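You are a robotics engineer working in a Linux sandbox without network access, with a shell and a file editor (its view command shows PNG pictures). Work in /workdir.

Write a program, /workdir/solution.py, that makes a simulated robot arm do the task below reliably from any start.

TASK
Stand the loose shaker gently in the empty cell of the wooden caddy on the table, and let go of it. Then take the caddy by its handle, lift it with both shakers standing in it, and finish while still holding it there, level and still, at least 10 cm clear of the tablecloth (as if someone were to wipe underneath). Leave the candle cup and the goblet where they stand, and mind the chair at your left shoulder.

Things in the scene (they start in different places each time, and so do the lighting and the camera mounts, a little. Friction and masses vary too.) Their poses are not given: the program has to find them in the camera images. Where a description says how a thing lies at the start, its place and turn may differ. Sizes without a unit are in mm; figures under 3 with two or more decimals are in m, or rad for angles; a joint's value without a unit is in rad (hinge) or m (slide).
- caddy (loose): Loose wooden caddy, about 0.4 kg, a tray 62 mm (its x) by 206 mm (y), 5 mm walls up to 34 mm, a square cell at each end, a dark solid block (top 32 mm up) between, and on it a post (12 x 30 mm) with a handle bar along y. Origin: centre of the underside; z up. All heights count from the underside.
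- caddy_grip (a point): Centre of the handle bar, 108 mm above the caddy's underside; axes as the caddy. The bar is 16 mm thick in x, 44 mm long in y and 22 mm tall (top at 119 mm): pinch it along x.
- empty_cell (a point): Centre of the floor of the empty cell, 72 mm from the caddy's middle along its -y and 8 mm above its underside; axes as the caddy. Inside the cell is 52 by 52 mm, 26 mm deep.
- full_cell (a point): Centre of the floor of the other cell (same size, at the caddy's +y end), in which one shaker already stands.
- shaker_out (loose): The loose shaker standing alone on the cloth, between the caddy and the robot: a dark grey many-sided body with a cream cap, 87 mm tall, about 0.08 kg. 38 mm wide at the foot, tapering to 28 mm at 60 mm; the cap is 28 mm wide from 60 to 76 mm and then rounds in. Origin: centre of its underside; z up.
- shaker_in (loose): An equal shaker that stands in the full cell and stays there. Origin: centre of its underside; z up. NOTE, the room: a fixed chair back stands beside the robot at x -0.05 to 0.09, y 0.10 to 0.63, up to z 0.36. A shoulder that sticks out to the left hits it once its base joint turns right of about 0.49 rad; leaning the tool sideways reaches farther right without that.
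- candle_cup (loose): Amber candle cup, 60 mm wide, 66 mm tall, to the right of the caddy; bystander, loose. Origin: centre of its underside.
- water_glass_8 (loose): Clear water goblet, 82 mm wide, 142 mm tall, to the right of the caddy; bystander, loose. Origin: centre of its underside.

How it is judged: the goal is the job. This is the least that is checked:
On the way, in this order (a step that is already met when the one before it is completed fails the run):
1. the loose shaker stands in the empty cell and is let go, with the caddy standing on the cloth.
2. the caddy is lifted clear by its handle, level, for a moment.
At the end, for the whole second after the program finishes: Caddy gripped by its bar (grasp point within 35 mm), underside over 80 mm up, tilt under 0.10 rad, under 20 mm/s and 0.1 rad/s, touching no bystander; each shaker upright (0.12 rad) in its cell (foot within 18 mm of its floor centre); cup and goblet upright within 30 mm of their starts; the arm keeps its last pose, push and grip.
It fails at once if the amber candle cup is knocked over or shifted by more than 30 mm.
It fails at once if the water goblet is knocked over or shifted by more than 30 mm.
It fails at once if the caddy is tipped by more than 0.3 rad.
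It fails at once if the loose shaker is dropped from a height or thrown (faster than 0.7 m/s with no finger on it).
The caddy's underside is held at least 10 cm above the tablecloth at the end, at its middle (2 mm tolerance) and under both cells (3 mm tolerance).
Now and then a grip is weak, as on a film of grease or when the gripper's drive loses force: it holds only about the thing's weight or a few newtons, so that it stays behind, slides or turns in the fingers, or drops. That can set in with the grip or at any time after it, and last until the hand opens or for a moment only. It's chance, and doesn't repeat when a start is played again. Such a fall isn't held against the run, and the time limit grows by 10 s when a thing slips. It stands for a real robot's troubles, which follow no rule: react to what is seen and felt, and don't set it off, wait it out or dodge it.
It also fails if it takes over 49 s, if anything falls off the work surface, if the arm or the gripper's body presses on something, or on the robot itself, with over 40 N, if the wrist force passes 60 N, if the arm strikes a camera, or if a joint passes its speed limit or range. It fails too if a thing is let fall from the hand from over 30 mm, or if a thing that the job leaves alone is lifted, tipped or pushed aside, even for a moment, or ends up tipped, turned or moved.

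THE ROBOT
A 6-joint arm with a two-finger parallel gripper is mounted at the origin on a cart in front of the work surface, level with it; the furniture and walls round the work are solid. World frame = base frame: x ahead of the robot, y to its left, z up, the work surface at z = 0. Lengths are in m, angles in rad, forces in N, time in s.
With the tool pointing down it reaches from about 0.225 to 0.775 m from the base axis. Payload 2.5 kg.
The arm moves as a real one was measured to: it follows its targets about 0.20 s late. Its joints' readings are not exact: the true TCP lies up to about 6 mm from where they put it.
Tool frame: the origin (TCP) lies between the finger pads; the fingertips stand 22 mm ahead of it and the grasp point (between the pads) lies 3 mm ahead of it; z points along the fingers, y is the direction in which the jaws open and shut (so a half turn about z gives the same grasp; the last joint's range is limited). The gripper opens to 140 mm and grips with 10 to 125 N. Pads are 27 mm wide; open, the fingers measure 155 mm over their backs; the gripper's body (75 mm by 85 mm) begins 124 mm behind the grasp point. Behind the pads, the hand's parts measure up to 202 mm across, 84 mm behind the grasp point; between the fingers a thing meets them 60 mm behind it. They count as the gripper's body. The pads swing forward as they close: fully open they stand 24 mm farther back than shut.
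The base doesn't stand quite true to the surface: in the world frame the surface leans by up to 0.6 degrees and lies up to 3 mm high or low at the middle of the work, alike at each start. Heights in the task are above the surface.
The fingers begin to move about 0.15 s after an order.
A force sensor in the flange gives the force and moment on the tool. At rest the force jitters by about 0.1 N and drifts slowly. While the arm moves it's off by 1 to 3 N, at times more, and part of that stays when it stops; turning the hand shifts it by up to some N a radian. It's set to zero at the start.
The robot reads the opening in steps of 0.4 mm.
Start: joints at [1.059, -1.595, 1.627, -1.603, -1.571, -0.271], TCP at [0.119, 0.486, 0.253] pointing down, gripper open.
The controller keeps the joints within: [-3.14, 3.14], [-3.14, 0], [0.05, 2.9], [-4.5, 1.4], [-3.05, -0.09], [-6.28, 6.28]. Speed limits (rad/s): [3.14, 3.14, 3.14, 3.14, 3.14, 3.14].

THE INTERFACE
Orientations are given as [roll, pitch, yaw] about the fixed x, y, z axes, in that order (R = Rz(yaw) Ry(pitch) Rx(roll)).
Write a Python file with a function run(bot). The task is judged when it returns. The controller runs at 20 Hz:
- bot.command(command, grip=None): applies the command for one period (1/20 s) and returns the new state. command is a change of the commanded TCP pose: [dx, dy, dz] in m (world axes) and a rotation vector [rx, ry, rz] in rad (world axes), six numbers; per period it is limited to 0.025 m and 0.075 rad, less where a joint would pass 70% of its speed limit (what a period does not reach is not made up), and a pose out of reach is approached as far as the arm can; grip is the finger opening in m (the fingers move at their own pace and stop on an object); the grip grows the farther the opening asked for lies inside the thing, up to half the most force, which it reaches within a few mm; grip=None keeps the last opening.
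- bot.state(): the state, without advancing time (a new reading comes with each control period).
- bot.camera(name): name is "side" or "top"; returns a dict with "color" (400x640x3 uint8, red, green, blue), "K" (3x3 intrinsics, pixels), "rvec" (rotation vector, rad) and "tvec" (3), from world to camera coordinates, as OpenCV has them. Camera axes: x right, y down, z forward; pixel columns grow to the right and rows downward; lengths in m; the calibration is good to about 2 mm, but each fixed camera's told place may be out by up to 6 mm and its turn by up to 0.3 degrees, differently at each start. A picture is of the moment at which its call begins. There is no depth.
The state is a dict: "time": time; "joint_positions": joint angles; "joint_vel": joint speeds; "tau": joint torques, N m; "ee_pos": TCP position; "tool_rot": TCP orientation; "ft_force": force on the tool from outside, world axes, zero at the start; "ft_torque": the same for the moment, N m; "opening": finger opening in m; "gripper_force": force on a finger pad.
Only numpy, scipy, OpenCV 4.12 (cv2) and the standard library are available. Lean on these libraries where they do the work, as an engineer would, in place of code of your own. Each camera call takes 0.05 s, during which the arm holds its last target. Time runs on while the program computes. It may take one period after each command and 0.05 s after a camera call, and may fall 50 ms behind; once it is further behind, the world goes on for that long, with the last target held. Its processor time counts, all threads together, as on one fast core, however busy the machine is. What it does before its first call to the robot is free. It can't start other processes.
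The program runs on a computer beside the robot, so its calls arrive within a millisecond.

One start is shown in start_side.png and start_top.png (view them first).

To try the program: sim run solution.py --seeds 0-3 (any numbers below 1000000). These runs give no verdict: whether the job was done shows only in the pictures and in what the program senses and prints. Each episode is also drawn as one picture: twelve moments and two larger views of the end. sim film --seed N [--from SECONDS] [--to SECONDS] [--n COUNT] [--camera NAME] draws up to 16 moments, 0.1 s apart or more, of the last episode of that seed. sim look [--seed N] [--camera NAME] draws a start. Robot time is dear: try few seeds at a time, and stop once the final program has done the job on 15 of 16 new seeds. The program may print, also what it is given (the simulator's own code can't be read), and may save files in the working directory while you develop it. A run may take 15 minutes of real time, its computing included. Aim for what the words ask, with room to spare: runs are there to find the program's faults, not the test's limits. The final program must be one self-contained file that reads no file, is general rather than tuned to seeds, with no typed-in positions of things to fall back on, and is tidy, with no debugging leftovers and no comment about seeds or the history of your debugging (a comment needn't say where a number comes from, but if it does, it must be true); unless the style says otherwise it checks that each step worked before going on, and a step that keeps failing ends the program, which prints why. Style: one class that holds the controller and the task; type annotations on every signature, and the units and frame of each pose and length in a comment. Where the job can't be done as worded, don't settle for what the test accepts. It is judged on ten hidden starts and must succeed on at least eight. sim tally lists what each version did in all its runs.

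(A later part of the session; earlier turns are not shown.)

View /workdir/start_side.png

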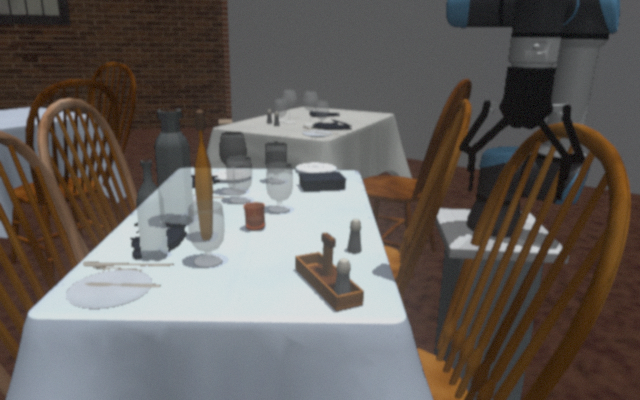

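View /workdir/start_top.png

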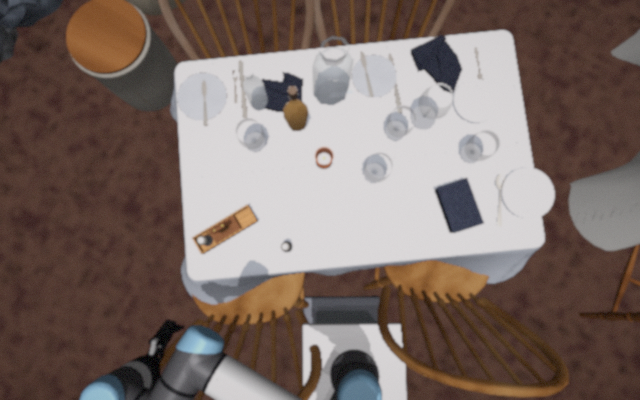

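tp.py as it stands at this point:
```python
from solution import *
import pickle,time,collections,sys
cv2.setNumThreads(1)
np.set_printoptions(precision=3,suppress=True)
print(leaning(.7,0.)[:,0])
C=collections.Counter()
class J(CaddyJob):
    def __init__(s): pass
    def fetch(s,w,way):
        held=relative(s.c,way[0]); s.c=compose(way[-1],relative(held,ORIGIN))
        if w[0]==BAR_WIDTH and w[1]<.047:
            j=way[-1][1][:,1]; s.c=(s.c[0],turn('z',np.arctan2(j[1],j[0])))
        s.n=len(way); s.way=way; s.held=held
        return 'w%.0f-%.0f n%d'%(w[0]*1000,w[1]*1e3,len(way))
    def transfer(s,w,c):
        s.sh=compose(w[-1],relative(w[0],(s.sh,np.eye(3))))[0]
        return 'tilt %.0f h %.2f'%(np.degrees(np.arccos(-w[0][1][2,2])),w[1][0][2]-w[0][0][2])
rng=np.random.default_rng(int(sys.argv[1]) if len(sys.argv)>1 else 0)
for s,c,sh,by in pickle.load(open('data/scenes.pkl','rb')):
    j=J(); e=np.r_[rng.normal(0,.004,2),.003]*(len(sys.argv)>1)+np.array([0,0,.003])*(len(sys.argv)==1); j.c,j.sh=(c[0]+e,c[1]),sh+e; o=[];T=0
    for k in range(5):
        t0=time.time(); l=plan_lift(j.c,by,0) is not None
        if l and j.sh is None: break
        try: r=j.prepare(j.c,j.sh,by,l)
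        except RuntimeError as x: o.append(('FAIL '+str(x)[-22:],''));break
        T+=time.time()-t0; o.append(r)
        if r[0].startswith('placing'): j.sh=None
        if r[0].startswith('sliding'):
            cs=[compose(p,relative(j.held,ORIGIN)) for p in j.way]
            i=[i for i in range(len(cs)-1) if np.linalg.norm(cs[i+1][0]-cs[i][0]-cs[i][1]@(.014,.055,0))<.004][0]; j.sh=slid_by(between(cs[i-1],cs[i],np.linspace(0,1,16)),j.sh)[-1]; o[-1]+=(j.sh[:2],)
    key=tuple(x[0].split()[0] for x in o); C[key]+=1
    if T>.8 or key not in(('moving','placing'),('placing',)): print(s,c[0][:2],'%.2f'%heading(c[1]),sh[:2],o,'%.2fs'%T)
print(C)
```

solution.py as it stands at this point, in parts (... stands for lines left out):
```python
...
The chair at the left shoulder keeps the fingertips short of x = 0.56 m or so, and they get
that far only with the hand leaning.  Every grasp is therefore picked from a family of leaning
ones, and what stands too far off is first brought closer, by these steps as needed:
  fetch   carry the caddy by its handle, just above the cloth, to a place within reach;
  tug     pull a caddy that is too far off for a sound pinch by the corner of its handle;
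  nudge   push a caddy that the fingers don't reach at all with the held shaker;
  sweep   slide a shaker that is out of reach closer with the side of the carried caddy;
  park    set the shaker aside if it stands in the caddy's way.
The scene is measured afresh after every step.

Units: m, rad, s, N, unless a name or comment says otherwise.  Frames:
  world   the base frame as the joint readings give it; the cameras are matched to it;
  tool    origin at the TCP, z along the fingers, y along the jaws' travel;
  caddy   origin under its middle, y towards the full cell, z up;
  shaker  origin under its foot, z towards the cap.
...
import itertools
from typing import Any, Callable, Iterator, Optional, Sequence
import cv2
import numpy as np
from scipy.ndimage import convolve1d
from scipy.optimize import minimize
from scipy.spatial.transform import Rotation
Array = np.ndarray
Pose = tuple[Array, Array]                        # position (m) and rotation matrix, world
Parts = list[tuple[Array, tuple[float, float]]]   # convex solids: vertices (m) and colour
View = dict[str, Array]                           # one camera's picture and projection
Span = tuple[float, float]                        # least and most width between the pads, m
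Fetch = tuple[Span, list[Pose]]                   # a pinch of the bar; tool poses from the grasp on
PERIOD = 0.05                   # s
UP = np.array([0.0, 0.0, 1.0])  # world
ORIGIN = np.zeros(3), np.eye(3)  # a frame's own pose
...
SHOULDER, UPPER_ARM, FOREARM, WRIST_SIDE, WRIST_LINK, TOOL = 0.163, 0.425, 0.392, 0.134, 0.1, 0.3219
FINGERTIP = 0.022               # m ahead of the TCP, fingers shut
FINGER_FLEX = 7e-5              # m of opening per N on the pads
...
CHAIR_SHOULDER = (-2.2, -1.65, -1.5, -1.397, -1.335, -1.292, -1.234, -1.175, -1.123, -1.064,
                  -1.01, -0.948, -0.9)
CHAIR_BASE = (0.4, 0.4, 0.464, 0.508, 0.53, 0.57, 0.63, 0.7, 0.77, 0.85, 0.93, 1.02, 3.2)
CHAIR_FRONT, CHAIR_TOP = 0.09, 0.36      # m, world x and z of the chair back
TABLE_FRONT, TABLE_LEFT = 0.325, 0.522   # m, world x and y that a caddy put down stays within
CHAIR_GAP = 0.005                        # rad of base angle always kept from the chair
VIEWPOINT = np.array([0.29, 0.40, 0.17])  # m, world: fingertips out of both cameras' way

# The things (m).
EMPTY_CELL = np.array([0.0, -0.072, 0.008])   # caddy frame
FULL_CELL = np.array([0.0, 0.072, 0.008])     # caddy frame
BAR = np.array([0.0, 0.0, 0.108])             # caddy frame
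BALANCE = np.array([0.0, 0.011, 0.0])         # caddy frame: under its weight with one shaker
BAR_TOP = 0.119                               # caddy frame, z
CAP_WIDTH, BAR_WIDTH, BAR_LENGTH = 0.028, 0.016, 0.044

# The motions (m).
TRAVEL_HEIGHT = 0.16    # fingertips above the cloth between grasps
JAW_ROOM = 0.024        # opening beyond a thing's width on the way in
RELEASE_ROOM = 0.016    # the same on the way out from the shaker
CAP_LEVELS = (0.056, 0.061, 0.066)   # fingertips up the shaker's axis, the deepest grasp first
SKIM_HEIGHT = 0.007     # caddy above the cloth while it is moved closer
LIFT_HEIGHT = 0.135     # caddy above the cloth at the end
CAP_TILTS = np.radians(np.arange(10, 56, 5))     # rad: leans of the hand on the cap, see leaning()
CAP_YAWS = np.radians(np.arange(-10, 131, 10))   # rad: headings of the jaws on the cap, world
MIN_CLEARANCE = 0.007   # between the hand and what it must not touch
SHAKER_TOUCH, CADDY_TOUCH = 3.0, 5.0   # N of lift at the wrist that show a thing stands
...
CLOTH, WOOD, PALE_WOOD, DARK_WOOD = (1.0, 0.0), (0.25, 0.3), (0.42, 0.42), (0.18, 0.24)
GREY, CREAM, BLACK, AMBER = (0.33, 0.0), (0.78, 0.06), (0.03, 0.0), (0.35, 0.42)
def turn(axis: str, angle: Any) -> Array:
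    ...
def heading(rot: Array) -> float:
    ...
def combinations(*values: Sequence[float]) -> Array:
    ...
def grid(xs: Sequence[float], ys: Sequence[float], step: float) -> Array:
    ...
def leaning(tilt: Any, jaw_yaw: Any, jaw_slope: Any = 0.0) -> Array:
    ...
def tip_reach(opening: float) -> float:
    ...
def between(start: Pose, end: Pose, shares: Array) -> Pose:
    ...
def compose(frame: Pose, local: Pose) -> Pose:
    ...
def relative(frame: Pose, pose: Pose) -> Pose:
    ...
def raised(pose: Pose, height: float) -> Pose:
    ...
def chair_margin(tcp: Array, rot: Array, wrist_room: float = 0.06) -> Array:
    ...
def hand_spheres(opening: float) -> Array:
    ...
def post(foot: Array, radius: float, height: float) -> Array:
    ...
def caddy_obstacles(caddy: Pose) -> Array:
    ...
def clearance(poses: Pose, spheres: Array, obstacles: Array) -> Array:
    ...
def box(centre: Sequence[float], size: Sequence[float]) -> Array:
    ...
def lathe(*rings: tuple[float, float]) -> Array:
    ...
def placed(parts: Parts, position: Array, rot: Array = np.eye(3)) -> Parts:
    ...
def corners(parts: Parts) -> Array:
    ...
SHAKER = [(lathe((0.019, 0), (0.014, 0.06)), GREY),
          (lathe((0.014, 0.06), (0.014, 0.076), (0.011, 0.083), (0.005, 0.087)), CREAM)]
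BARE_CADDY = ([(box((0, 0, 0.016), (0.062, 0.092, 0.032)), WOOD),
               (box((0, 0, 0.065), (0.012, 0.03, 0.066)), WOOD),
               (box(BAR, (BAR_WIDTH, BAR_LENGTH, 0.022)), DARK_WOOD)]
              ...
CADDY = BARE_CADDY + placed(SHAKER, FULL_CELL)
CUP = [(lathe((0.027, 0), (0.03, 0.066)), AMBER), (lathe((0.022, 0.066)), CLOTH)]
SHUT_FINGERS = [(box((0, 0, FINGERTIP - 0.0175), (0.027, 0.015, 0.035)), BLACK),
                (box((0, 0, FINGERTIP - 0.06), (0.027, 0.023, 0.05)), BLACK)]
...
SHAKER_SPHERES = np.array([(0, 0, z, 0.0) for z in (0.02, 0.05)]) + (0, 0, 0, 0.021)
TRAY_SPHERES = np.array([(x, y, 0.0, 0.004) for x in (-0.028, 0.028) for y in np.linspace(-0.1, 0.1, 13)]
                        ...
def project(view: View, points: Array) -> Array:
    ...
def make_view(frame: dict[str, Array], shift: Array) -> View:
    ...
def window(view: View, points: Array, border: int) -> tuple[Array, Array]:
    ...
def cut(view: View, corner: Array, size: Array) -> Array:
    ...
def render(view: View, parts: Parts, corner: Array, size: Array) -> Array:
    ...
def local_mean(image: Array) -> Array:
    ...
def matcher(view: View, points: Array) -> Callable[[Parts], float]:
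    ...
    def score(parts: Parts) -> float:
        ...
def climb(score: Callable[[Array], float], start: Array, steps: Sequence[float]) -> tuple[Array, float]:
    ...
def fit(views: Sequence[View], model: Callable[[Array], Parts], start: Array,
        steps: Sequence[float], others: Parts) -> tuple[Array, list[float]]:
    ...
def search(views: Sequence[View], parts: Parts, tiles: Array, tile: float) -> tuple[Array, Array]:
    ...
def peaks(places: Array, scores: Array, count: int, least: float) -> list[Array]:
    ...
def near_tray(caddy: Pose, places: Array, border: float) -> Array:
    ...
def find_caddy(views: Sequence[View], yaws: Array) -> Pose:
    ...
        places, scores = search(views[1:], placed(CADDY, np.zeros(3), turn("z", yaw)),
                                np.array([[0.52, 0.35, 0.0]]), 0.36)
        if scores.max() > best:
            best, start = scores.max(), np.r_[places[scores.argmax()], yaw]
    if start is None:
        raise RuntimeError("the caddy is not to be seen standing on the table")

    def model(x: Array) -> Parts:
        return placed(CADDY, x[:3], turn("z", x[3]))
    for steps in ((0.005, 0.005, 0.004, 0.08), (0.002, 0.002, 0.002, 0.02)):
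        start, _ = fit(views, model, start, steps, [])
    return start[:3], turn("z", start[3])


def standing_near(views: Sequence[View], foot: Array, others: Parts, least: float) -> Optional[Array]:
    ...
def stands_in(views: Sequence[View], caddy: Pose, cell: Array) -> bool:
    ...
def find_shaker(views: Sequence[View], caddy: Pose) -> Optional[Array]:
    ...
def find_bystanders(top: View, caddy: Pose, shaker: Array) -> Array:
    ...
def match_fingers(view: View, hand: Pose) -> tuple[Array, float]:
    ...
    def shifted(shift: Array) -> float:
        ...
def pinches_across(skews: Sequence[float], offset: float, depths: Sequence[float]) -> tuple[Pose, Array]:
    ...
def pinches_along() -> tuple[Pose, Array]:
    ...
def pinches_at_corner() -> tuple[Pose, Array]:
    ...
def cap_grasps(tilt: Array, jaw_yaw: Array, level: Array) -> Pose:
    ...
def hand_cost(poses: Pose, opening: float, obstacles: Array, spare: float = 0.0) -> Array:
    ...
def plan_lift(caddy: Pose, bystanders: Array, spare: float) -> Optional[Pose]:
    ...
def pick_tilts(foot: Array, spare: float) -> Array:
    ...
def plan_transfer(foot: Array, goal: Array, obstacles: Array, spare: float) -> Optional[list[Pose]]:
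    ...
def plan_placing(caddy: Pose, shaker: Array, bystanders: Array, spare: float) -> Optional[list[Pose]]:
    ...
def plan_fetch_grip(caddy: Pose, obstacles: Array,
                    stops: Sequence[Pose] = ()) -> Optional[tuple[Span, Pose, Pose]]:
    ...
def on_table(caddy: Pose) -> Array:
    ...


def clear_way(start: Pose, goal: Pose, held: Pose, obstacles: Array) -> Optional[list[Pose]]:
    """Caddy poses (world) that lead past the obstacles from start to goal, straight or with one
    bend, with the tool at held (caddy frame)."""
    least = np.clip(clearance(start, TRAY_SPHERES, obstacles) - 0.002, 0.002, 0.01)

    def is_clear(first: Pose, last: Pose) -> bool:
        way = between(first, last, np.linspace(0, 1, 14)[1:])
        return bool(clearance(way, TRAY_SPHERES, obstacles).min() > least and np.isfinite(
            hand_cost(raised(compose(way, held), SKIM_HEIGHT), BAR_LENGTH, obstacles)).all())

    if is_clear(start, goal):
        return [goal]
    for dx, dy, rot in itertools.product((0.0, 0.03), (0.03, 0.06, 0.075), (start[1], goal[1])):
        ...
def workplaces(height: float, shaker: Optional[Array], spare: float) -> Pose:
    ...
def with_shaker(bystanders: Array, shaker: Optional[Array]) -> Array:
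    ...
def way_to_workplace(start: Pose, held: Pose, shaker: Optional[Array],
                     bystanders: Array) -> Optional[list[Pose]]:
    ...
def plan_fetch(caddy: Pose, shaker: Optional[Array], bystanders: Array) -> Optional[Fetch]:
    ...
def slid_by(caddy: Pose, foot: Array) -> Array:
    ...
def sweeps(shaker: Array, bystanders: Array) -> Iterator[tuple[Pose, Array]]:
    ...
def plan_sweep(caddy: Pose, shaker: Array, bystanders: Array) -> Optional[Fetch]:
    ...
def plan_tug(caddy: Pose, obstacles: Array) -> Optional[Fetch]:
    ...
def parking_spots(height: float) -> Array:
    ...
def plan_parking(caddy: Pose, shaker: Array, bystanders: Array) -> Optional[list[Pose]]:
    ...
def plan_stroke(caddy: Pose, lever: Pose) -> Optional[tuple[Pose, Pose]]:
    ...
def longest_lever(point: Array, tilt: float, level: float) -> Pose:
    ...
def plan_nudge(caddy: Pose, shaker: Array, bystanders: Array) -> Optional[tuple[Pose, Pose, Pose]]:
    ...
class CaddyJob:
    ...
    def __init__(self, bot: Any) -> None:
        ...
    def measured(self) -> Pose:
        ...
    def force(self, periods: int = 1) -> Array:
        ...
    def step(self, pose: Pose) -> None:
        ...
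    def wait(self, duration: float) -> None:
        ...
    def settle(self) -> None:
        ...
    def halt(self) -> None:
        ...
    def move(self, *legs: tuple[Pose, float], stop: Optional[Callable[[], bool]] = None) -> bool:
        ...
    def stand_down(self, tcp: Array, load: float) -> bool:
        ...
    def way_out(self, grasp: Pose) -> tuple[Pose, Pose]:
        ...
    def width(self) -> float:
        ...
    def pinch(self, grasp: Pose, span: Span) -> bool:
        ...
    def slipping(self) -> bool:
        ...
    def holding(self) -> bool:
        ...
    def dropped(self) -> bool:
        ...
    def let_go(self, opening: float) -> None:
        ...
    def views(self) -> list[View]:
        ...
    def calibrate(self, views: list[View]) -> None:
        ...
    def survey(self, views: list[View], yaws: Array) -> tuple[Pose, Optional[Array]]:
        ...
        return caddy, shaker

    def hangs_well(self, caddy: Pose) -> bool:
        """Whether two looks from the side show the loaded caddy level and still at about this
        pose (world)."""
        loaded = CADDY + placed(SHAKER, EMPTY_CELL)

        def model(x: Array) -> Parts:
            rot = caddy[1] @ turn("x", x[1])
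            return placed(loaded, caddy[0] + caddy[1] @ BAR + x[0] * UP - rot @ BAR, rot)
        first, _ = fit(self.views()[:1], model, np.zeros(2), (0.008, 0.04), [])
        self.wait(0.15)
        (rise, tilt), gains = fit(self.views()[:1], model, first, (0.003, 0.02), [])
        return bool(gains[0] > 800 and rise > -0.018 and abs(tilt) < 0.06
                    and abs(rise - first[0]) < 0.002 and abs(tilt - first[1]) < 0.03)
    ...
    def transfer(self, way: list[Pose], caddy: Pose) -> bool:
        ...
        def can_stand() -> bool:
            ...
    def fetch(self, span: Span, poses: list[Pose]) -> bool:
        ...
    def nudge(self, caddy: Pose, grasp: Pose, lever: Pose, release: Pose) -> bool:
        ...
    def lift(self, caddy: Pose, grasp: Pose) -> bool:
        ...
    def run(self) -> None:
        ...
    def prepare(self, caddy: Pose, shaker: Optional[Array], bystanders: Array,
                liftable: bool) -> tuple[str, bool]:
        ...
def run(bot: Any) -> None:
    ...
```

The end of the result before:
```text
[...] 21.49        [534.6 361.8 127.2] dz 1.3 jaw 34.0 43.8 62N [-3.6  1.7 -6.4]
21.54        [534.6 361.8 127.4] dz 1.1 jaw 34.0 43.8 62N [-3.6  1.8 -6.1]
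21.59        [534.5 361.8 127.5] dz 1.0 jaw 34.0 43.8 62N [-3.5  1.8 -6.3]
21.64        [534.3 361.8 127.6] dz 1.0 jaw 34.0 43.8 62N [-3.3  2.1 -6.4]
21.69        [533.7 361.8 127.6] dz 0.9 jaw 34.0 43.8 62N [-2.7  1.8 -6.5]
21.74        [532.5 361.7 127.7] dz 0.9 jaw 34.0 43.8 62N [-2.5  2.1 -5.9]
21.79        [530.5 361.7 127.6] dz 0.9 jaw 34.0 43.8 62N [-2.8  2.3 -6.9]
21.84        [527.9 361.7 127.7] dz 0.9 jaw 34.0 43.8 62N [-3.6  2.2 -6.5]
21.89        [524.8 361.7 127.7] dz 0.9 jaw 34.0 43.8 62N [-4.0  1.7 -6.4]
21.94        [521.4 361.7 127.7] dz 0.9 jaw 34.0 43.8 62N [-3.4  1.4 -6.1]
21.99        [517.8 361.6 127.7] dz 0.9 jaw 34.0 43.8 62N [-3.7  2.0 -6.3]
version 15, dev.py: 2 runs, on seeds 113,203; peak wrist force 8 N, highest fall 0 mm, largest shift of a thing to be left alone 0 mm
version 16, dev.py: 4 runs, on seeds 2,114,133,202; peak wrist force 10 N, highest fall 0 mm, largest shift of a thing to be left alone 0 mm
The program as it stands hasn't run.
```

```bash
cd /workdir && python3 - <<'P'
import ast,re
src=open('solution.py').read(); t=ast.parse(src)
for n in ast.walk(t):
    if isinstance(n,ast.FunctionDef):
        miss=[a.arg for a in n.args.args+([n.args.vararg] if n.args.vararg else [])+n.args.kwonlyargs if a.annotation is None and a.arg!='self']
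        if miss or n.returns is None: print('annot',n.name,miss)
        if not ast.get_docstring(n): print('nodoc',n.name,n.lineno)
names=[n.name for n in t.body if isinstance(n,(ast.FunctionDef,ast.ClassDef))]+[x.id for n in t.body if isinstance(n,ast.Assign) for y in n.targets for x in ast.walk(y) if isinstance(x,ast.Name)]
print('unused',[n for n in names if len(re.findall(r'\b'+n+r'\b',src))<2])
print('maxlen',max(map(len,src.splitlines())),len(src.splitlines()))
P
python3 - <<'P'
s=open('/workdir/tp.py').read()
s=s.replace("    def transfer(s,w,c):","""    def nudge(s,c,g,l,p):
        for k in range(3):
            st=plan_stroke(c,l)
            if st is None or c[0][0]<.548: break
            d=st[1][0]-st[0][0]; c=(c[0]+d*(1-.007/np.linalg.norm(d)),c[1])
        s.c=c; s.sh=compose(p,relative(g,(s.sh,np.eye(3))))[0]; return c[0][:2]
    def transfer(s,w,c):""")
open('/workdir/tp.py','w').write(s)
P
cd /workdir && python3 tp.py | cut -c1-260
```

```bash
cd /workdir && sed -n '705,765p;965,1105p' solution.py
```

```text
nodoc score 292
nodoc model 360
nodoc shifted 409
nodoc is_clear 558
nodoc __init__ 762
nodoc model 950
nodoc can_stand 966
unused []
maxlen 110 1106
[ 0.     0.765 -0.644]
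0 [0.53  0.409] 0.13 [0.454 0.35 ] [('placing the shaker', 'tilt 40 h 0.05'), ('moving the caddy closer', 'w44-44 n2')] 0.48s
2 [0.598 0.29 ] 0.21 [0.489 0.194] [('nudging the caddy closer', array([0.561, 0.433])), ('tugging the caddy closer', 'w16-47 n2'), ('moving the caddy closer', 'w44-44 n2'), ('placing the shaker', 'tilt 30 h 0.13')] 0.11s
5 [0.631 0.284] 0.48 [0.471 0.256] [("FAIL ing the caddy's handle", '')] 0.00s
12 [0.565 0.389] 0.21 [0.54  0.237] [('tugging the caddy closer', 'w16-47 n2'), ('sliding the shaker closer', 'w44-49 n6', array([0.5  , 0.222])), ('placing the shaker', 'tilt 45 h 0.05')] 0.15s
13 [0.574 0.381] 0.53 [0.545 0.209] [('tugging the caddy closer', 'w16-44 n2'), ('sliding the shaker closer', 'w44-50 n5', array([0.482, 0.173])), ('placing the shaker', 'tilt 45 h 0.05')] 0.20s
111 [0.573 0.24 ] 0.66 [0.496 0.184] [("FAIL ing the caddy's handle", '')] 0.00s
113 [0.599 0.296] 0.33 [0.384 0.332] [('nudging the caddy closer', array([0.54 , 0.421])), ('moving the caddy closer', 'w44-47 n2'), ('placing the shaker', 'tilt 20 h 0.05')] 0.15s
114 [0.578 0.298] 0.46 [0.424 0.116] [('nudging the caddy closer', array([0.543, 0.357])), ('moving the caddy closer', 'w44-48 n2'), ('placing the shaker', 'tilt 20 h 0.05')] 0.14s
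128 [0.617 0.286] 0.29 [0.38 0.24] [('nudging the caddy closer', array([0.611, 0.424])), ('nudging the caddy closer', array([0.608, 0.433])), ("FAIL ing the caddy's handle", '')] 0.03s
129 [0.459 0.263] 1.21 [0.488 0.148] [('sliding the shaker closer', 'w16-16 n4', array([0.452, 0.13 ])), ('moving the caddy closer', 'w16-16 n2'), ('placing the shaker', 'tilt 45 h 0.05')] 0.38s
133 [0.6   0.316] 0.53 [0.464 0.208] [('nudging the caddy closer', array([0.545, 0.422])), ('moving the caddy closer', 'w44-48 n2'), ('placing the shaker', 'tilt 20 h 0.05')] 0.09s
135 [0.463 0.364] 1.24 [0.54  0.208] [('sliding the shaker closer', 'w44-50 n5', array([0.483, 0.179])), ('placing the shaker', 'tilt 45 h 0.05')] 0.17s
145 [0.527 0.423] 0.59 [0.44  0.404] [('setting the shaker aside', 'tilt 30 h 0.05'), ('moving the caddy closer', 'w44-47 n2'), ('placing the shaker', 'tilt 20 h 0.05')] 0.33s
160 [0.478 0.421] 0.50 [0.484 0.152] [('placing the shaker', 'tilt 50 h 0.05'), ('moving the caddy closer', 'w16-30 n2')] 0.15s
169 [0.613 0.36 ] 0.47 [0.392 0.3  ] [('nudging the caddy closer', array([0.568, 0.431])), ('tugging the caddy closer', 'w16-47 n2'), ('moving the caddy closer', 'w44-47 n2'), ('placing the shaker', 'tilt 25 h 0.05')] 0.11s
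173 [0.417 0.389] 0.36 [0.544 0.328] [('sliding the shaker closer', 'w44-48 n6', array([0.511, 0.31 ])), ('placing the shaker', 'tilt 30 h 0.05')] 0.30s
Counter({('moving', 'placing'): 66, ('placing',): 20, ('nudging', 'moving', 'placing'): 3, ('placing', 'moving'): 2, ('nudging', 'tugging', 'moving', 'placing'): 2, ('FAIL',): 2, ('tugging', 'sliding', 'placing'): 2, ('sliding', 'placing'): 2, ('nudging', 'nud
```

```text
    return None


def plan_stroke(caddy: Pose, lever: Pose) -> Optional[tuple[Pose, Pose]]:
    """First and last tool pose (world) of a stroke with which the held shaker pushes the end of
    the bar, so that the caddy (world) slides lengthwise, through its balance point.  lever is
    the tool's rotation and its position (m) from the shaker's axis at the height of the bar."""
    for aside in (0.006, 0.003, 0.0, -0.003, -0.006, -0.009):
        direction = caddy[1] @ turn("z", aside / 0.033 - 0.02)[:, 1]
        touch = caddy[0] + caddy[1] @ (aside, -0.041, BAR_TOP) + lever[0]
        start = touch - 0.006 * direction, lever[1]
        if chair_margin(*start) > CHAIR_GAP:
            length = min(0.07, (caddy[0][0] - 0.538) / max(-direction[0], 0.1), 0.435 - caddy[0][1])
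            return (start, (touch + length * direction, lever[1])) if length > 0.01 else None
    return None


def longest_lever(point: Array, tilt: float, level: float) -> Pose:
    """The lever for plan_stroke that leaves most room at the chair when the held shaker's foot
    reaches point (m, world).  It is gripped at tilt (rad) and level (m), as in cap_grasps."""
    tilts, yaws = combinations(np.radians(np.arange(35, 61, 5)), CAP_YAWS)
    swing = np.maximum(tilts - tilt, 0.0)
    below_bar = (0.011 - 0.016 * np.sin(swing)) / np.cos(swing)
    rots, to_foot = leaning(tilt + swing, yaws), leaning(swing, yaws)[..., 2]
    offsets = (below_bar - level)[:, None] * to_foot - tip_reach(CAP_WIDTH) * rots[..., 2]
    best = chair_margin(point + offsets, rots).argmax()
    return offsets[best], rots[best]


def plan_nudge(caddy: Pose, shaker: Array, bystanders: Array) -> Optional[tuple[Pose, Pose, Pose]]:
    """How to nudge a caddy (world) that the fingers don't reach with the loose shaker (foot in m,
    world): its grasp (world), the lever for plan_stroke, and where to stand it down (world)."""
    behind_bar = caddy[0] + caddy[1] @ (0.0, -0.048, BAR_TOP)
    cramped = clearance((behind_bar - 0.02 * UP, np.eye(3)), SHAKER_SPHERES, bystanders) < 0.01
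    if cramped or heading(caddy[1]) < 0.1:   # sliding lengthwise must bring the caddy closer
        return None
    obstacles, spots = np.vstack([bystanders, caddy_obstacles(caddy)]), parking_spots(shaker[2])
    spots = np.vstack([spots[clearance((spots, np.eye(3)), SHAKER_SPHERES, obstacles) > 0.01], shaker])
    for level, tilt in itertools.product(CAP_LEVELS, CAP_TILTS[2:]):
        lever = longest_lever(behind_bar, tilt, level)
        tight = level < CAP_LEVELS[-1] and chair_margin(behind_bar + lever[0], lever[1]) < 0.01
        if tight or plan_stroke(caddy, lever) is None:
            continue
        tcp, rot = cap_grasps(np.full_like(CAP_YAWS, tilt), CAP_YAWS, np.full_like(CAP_YAWS, level))
        costs = hand_cost((spots[:, None] + tcp, rot), CAP_WIDTH + JAW_ROOM, obstacles) + abs(CAP_YAWS - 1.1)
        if np.isfinite(costs[-1]).any():
            spot = np.isfinite(costs).any(1).argmax()
            i, j = costs[-1].argmin(), costs[spot].argmin()
            return (shaker + tcp[i], rot[i]), lever, (spots[spot] + tcp[j], rot[j])
    return None


# ---------------------------------------------------------------------------- the robot

class CaddyJob:
    """The arm's controller and the task."""

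    def __init__(self, bot: Any) -> None:
        self.bot = bot
        self.state: dict[str, Any] = bot.state()
        self.target: Pose = self.measured()            # the commanded TCP pose, world

        def can_stand() -> bool:
            tcp, rot = self.measured()
            below = np.r_[tcp[:2], grasp[0][2]][None], rot
            if np.linalg.norm(below[0] - grasp[0]) < 0.003:
                return True
            return bool(not near_tray(caddy, tcp + FINGERTIP * rot[:, 2], 0.028)
                        and hand_cost(below, CAP_WIDTH + RELEASE_ROOM, caddy_obstacles(caddy))[0] < np.inf)

        done = self.pinch(grasp, (CAP_WIDTH, CAP_WIDTH))
        if done:
            done = self.move((lifted, 0.09), (over, 0.14),
                             stop=lambda: self.slipping() and (not self.holding() or can_stand()))
            if done:
                done = self.stand_down(release[0], SHAKER_TOUCH)
                if not done:
                    self.move((over, 0.09), (lifted, 0.14))
            if not done and self.holding():
                self.stand_down(np.r_[self.target[0][:2], grasp[0][2]], SHAKER_TOUCH)
        self.let_go(CAP_WIDTH + RELEASE_ROOM)
        return done

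    def fetch(self, span: Span, poses: list[Pose]) -> bool:
        """Pinch the bar (span in m) at the first tool pose (world), skim the caddy through the
        others, stand it down and let go."""
        grasp, *way = poses
        done = self.pinch(grasp, span)
        if done:
            self.move((raised(grasp, SKIM_HEIGHT), 0.03))
            self.wait(0.2)
            done = not self.dropped() and self.move(*[(raised(pose, SKIM_HEIGHT), 0.08) for pose in way],
                                                    stop=self.dropped)
            if done:
                self.stand_down(way[-1][0], CADDY_TOUCH)
        self.let_go(span[1] + JAW_ROOM)
        return done

    def nudge(self, caddy: Pose, grasp: Pose, lever: Pose, release: Pose) -> bool:
        """Pick up the shaker, push the caddy closer with it stroke by stroke, stand it down and
        let go.  The poses (world) are those of plan_nudge."""
        done = self.pinch(grasp, (CAP_WIDTH, CAP_WIDTH))
        if done:
            stroke = plan_stroke(caddy, lever)
            done = self.move((raised(grasp, 0.02), 0.1), stop=self.slipping)
            if not done:
                self.stand_down(grasp[0], SHAKER_TOUCH)
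        if done:
            done = self.move((raised(grasp, 0.135), 0.25), (raised(stroke[0], 0.025), 0.25),
                             stop=self.slipping)
            for _ in range(3):
                if not (done and stroke):
                    break
                done = self.move((stroke[0], 0.08), (stroke[1], 0.08), stop=self.slipping)
                self.settle()
                caddy = find_caddy(self.views(), heading(caddy[1]) + np.array([-0.25, 0.0, 0.25]))
                stroke = plan_stroke(caddy, lever) if caddy[0][0] > 0.548 else None
            if self.holding():
                self.move((raised(self.target, 0.025), 0.12), (raised(release, 0.135), 0.3),
                          (raised(release, 0.022), 0.25))
                self.stand_down(release[0], SHAKER_TOUCH)
        self.let_go(CAP_WIDTH + RELEASE_ROOM)
        return done

    def lift(self, caddy: Pose, grasp: Pose) -> bool:
        """Pinch the bar of the caddy (poses in the world) and lift it.  Unless it then hangs
        high, level and firmly held, stand it down again and let go."""
        if self.pinch(grasp, (BAR_WIDTH, BAR_WIDTH)):
            if self.move((raised(grasp, 0.008), 0.04), (raised(grasp, LIFT_HEIGHT), 0.11),
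                         stop=self.slipping):
                self.settle()
                if self.hangs_well(raised(caddy, LIFT_HEIGHT)):
                    self.wait(PERIOD)
                    if not self.dropped():
                        return True
            if self.holding():
                self.stand_down(grasp[0], CADDY_TOUCH)
        self.let_go(BAR_WIDTH + JAW_ROOM)
        return False

    def run(self) -> None:
        """Look, take the next step that the scene calls for, and look again."""
        views = self.views()
        self.calibrate(views)
        caddy, shaker = self.survey(views, np.radians(np.arange(0, 360, 15)))
        if shaker is None:
            raise RuntimeError("there is no loose shaker on the cloth")
        bystanders = find_bystanders(views[1], caddy, shaker)
        failures = 0
        for _ in range(9):
            grasp = plan_lift(caddy, bystanders, 0.0)
            if shaker is None and grasp:
                if self.lift(caddy, grasp):
                    print("Done: the caddy is held up with both shakers in it.")
                    return
                step, done = "lifting the caddy", False
            else:
                step, done = self.prepare(caddy, shaker, bystanders, grasp is not None)
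            if not done:
                failures += 1
                if failures == 4:
                    raise RuntimeError(f"{step} keeps failing")
                print(f"{step.capitalize()} failed; looking again.")
            caddy, shaker = self.survey(self.views(), np.radians(np.arange(-45, 106, 15)))
        raise RuntimeError(f"the job gets no further than {step}")

    def prepare(self, caddy: Pose, shaker: Optional[Array], bystanders: Array,
                liftable: bool) -> tuple[str, bool]:
        """Take one step towards a loaded caddy within reach (poses in the world).  Returns the
        step's name and whether it worked."""
        obstacles = with_shaker(bystanders, shaker)
        if plan_fetch_grip(caddy, obstacles) is None:
            fetch = plan_tug(caddy, obstacles)
            if fetch:
                return "tugging the caddy closer", self.fetch(*fetch)
            nudge = None if shaker is None else plan_nudge(caddy, shaker, bystanders)
            if nudge:
                return "nudging the caddy closer", self.nudge(caddy, *nudge)
            raise RuntimeError("the chair keeps the arm from reaching the caddy's handle")
        if shaker is not None and pick_tilts(shaker, 0.0).size == 0:
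            fetch = plan_sweep(caddy, shaker, bystanders)
            if fetch is None:
                raise RuntimeError("the chair keeps the arm from reaching the loose shaker")
            return "sliding the shaker closer", self.fetch(*fetch)
        way = None if shaker is None else plan_placing(caddy, shaker, bystanders, 0.0)
        fetch = None if way and liftable else plan_fetch(caddy, shaker, bystanders)
        if fetch:
            return "moving the caddy closer", self.fetch(*fetch)
        if way:
            return "placing the shaker", self.transfer(way, caddy)
        way = None if shaker is None else plan_parking(caddy, shaker, bystanders)
        if way is None:
            raise RuntimeError("there is no clear way to bring the caddy within reach")
        return "setting the shaker aside", self.transfer(way, caddy)


def run(bot: Any) -> None:
    """Entry point."""
    cv2.setNumThreads(1)
    try:
        CaddyJob(bot).run()
    except RuntimeError as reason:
```

```bash
cd /workdir && python3 - <<'P'
s=open('solution.py').read()
def rep(a,b):
    global s
    assert s.count(a)==1,(s.count(a),a)
    s=s.replace(a,b)
rep("The scene is measured afresh after every step.","The caddy and the shaker are found afresh in the pictures after every step.")
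rep("""    the tool's rotation and its position (m) from the shaker's axis at the height of the bar.\"\"\"""",
    """    the tool's offset (m, world axes) from the shaker's axis at the bar's top, and its rotation.\"\"\"""")
rep('''        def can_stand() -> bool:
''','''        def can_stand() -> bool:
            """Whether there is room to stand the shaker down straight below."""
''')
rep('''    def is_clear(first: Pose, last: Pose) -> bool:
''','''    def is_clear(first: Pose, last: Pose) -> bool:
        """Whether tray and hand have room on the straight way between two caddy poses (world)."""
''')
rep('''    def model(x: Array) -> Parts:
        return placed(CADDY''','''    def model(x: Array) -> Parts:
        """The caddy at x, y, z (m) and yaw (rad), world."""
        return placed(CADDY''')
rep('''        def model(x: Array) -> Parts:
            rot =''','''        def model(x: Array) -> Parts:
            """The loaded caddy (world), higher by x[0] (m) and swung about its bar by x[1] (rad)."""
            rot =''')
rep("# The motions (m).\n","# The motions (m, unless said otherwise).\n")
rep("# The things (m).\n","# The things (m).\n")
rep("CAP_WIDTH, BAR_WIDTH, BAR_LENGTH = 0.028, 0.016, 0.044\n","CAP_WIDTH, BAR_WIDTH, BAR_LENGTH = 0.028, 0.016, 0.044   # sizes between the pads\n")
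open('solution.py','w').write(s)
P
sim run solution.py --seeds 300-303
```

```text
seed 300: ran (25.85 s, 0.55 s of it while the program computed)
  peaks (forces smoothed over 0.04 s; joint_speed as a share of its limit): {'wrist_N': 9.31, 'joint_speed': 0.46}
  printed:
    Placing the shaker failed; looking again.
    Done: the caddy is held up with both shakers in it.
seed 301: ran (19.27 s, 0.47 s of it while the program computed)
  peaks (forces smoothed over 0.04 s; joint_speed as a share of its limit): {'wrist_N': 6.19, 'joint_speed': 0.5}
  printed:
    Done: the caddy is held up with both shakers in it.
seed 302: ran (26.59 s, 0.64 s of it while the program computed)
  peaks (forces smoothed over 0.04 s; joint_speed as a share of its limit): {'wrist_N': 6.25, 'joint_speed': 0.49}
  printed:
    Done: the caddy is held up with both shakers in it.
seed 303: ran (36.62 s, 0.82 s of it while the program computed)
  peaks (forces smoothed over 0.04 s; joint_speed as a share of its limit): {'wrist_N': 8.49, 'joint_speed': 0.51}
  printed:
    Done: the caddy is held up with both shakers in it.
seed 300 drawn, picture: /workdir/pics/film_67_300.png
seed 301 drawn, picture: /workdir/pics/film_67_301.png
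seed 302 drawn, picture: /workdir/pics/film_67_302.png
seed 303 drawn, picture: /workdir/pics/film_67_303.png
4 run
```

View /workdir/pics/film_67_300.png

View /workdir/pics/film_67_303.png

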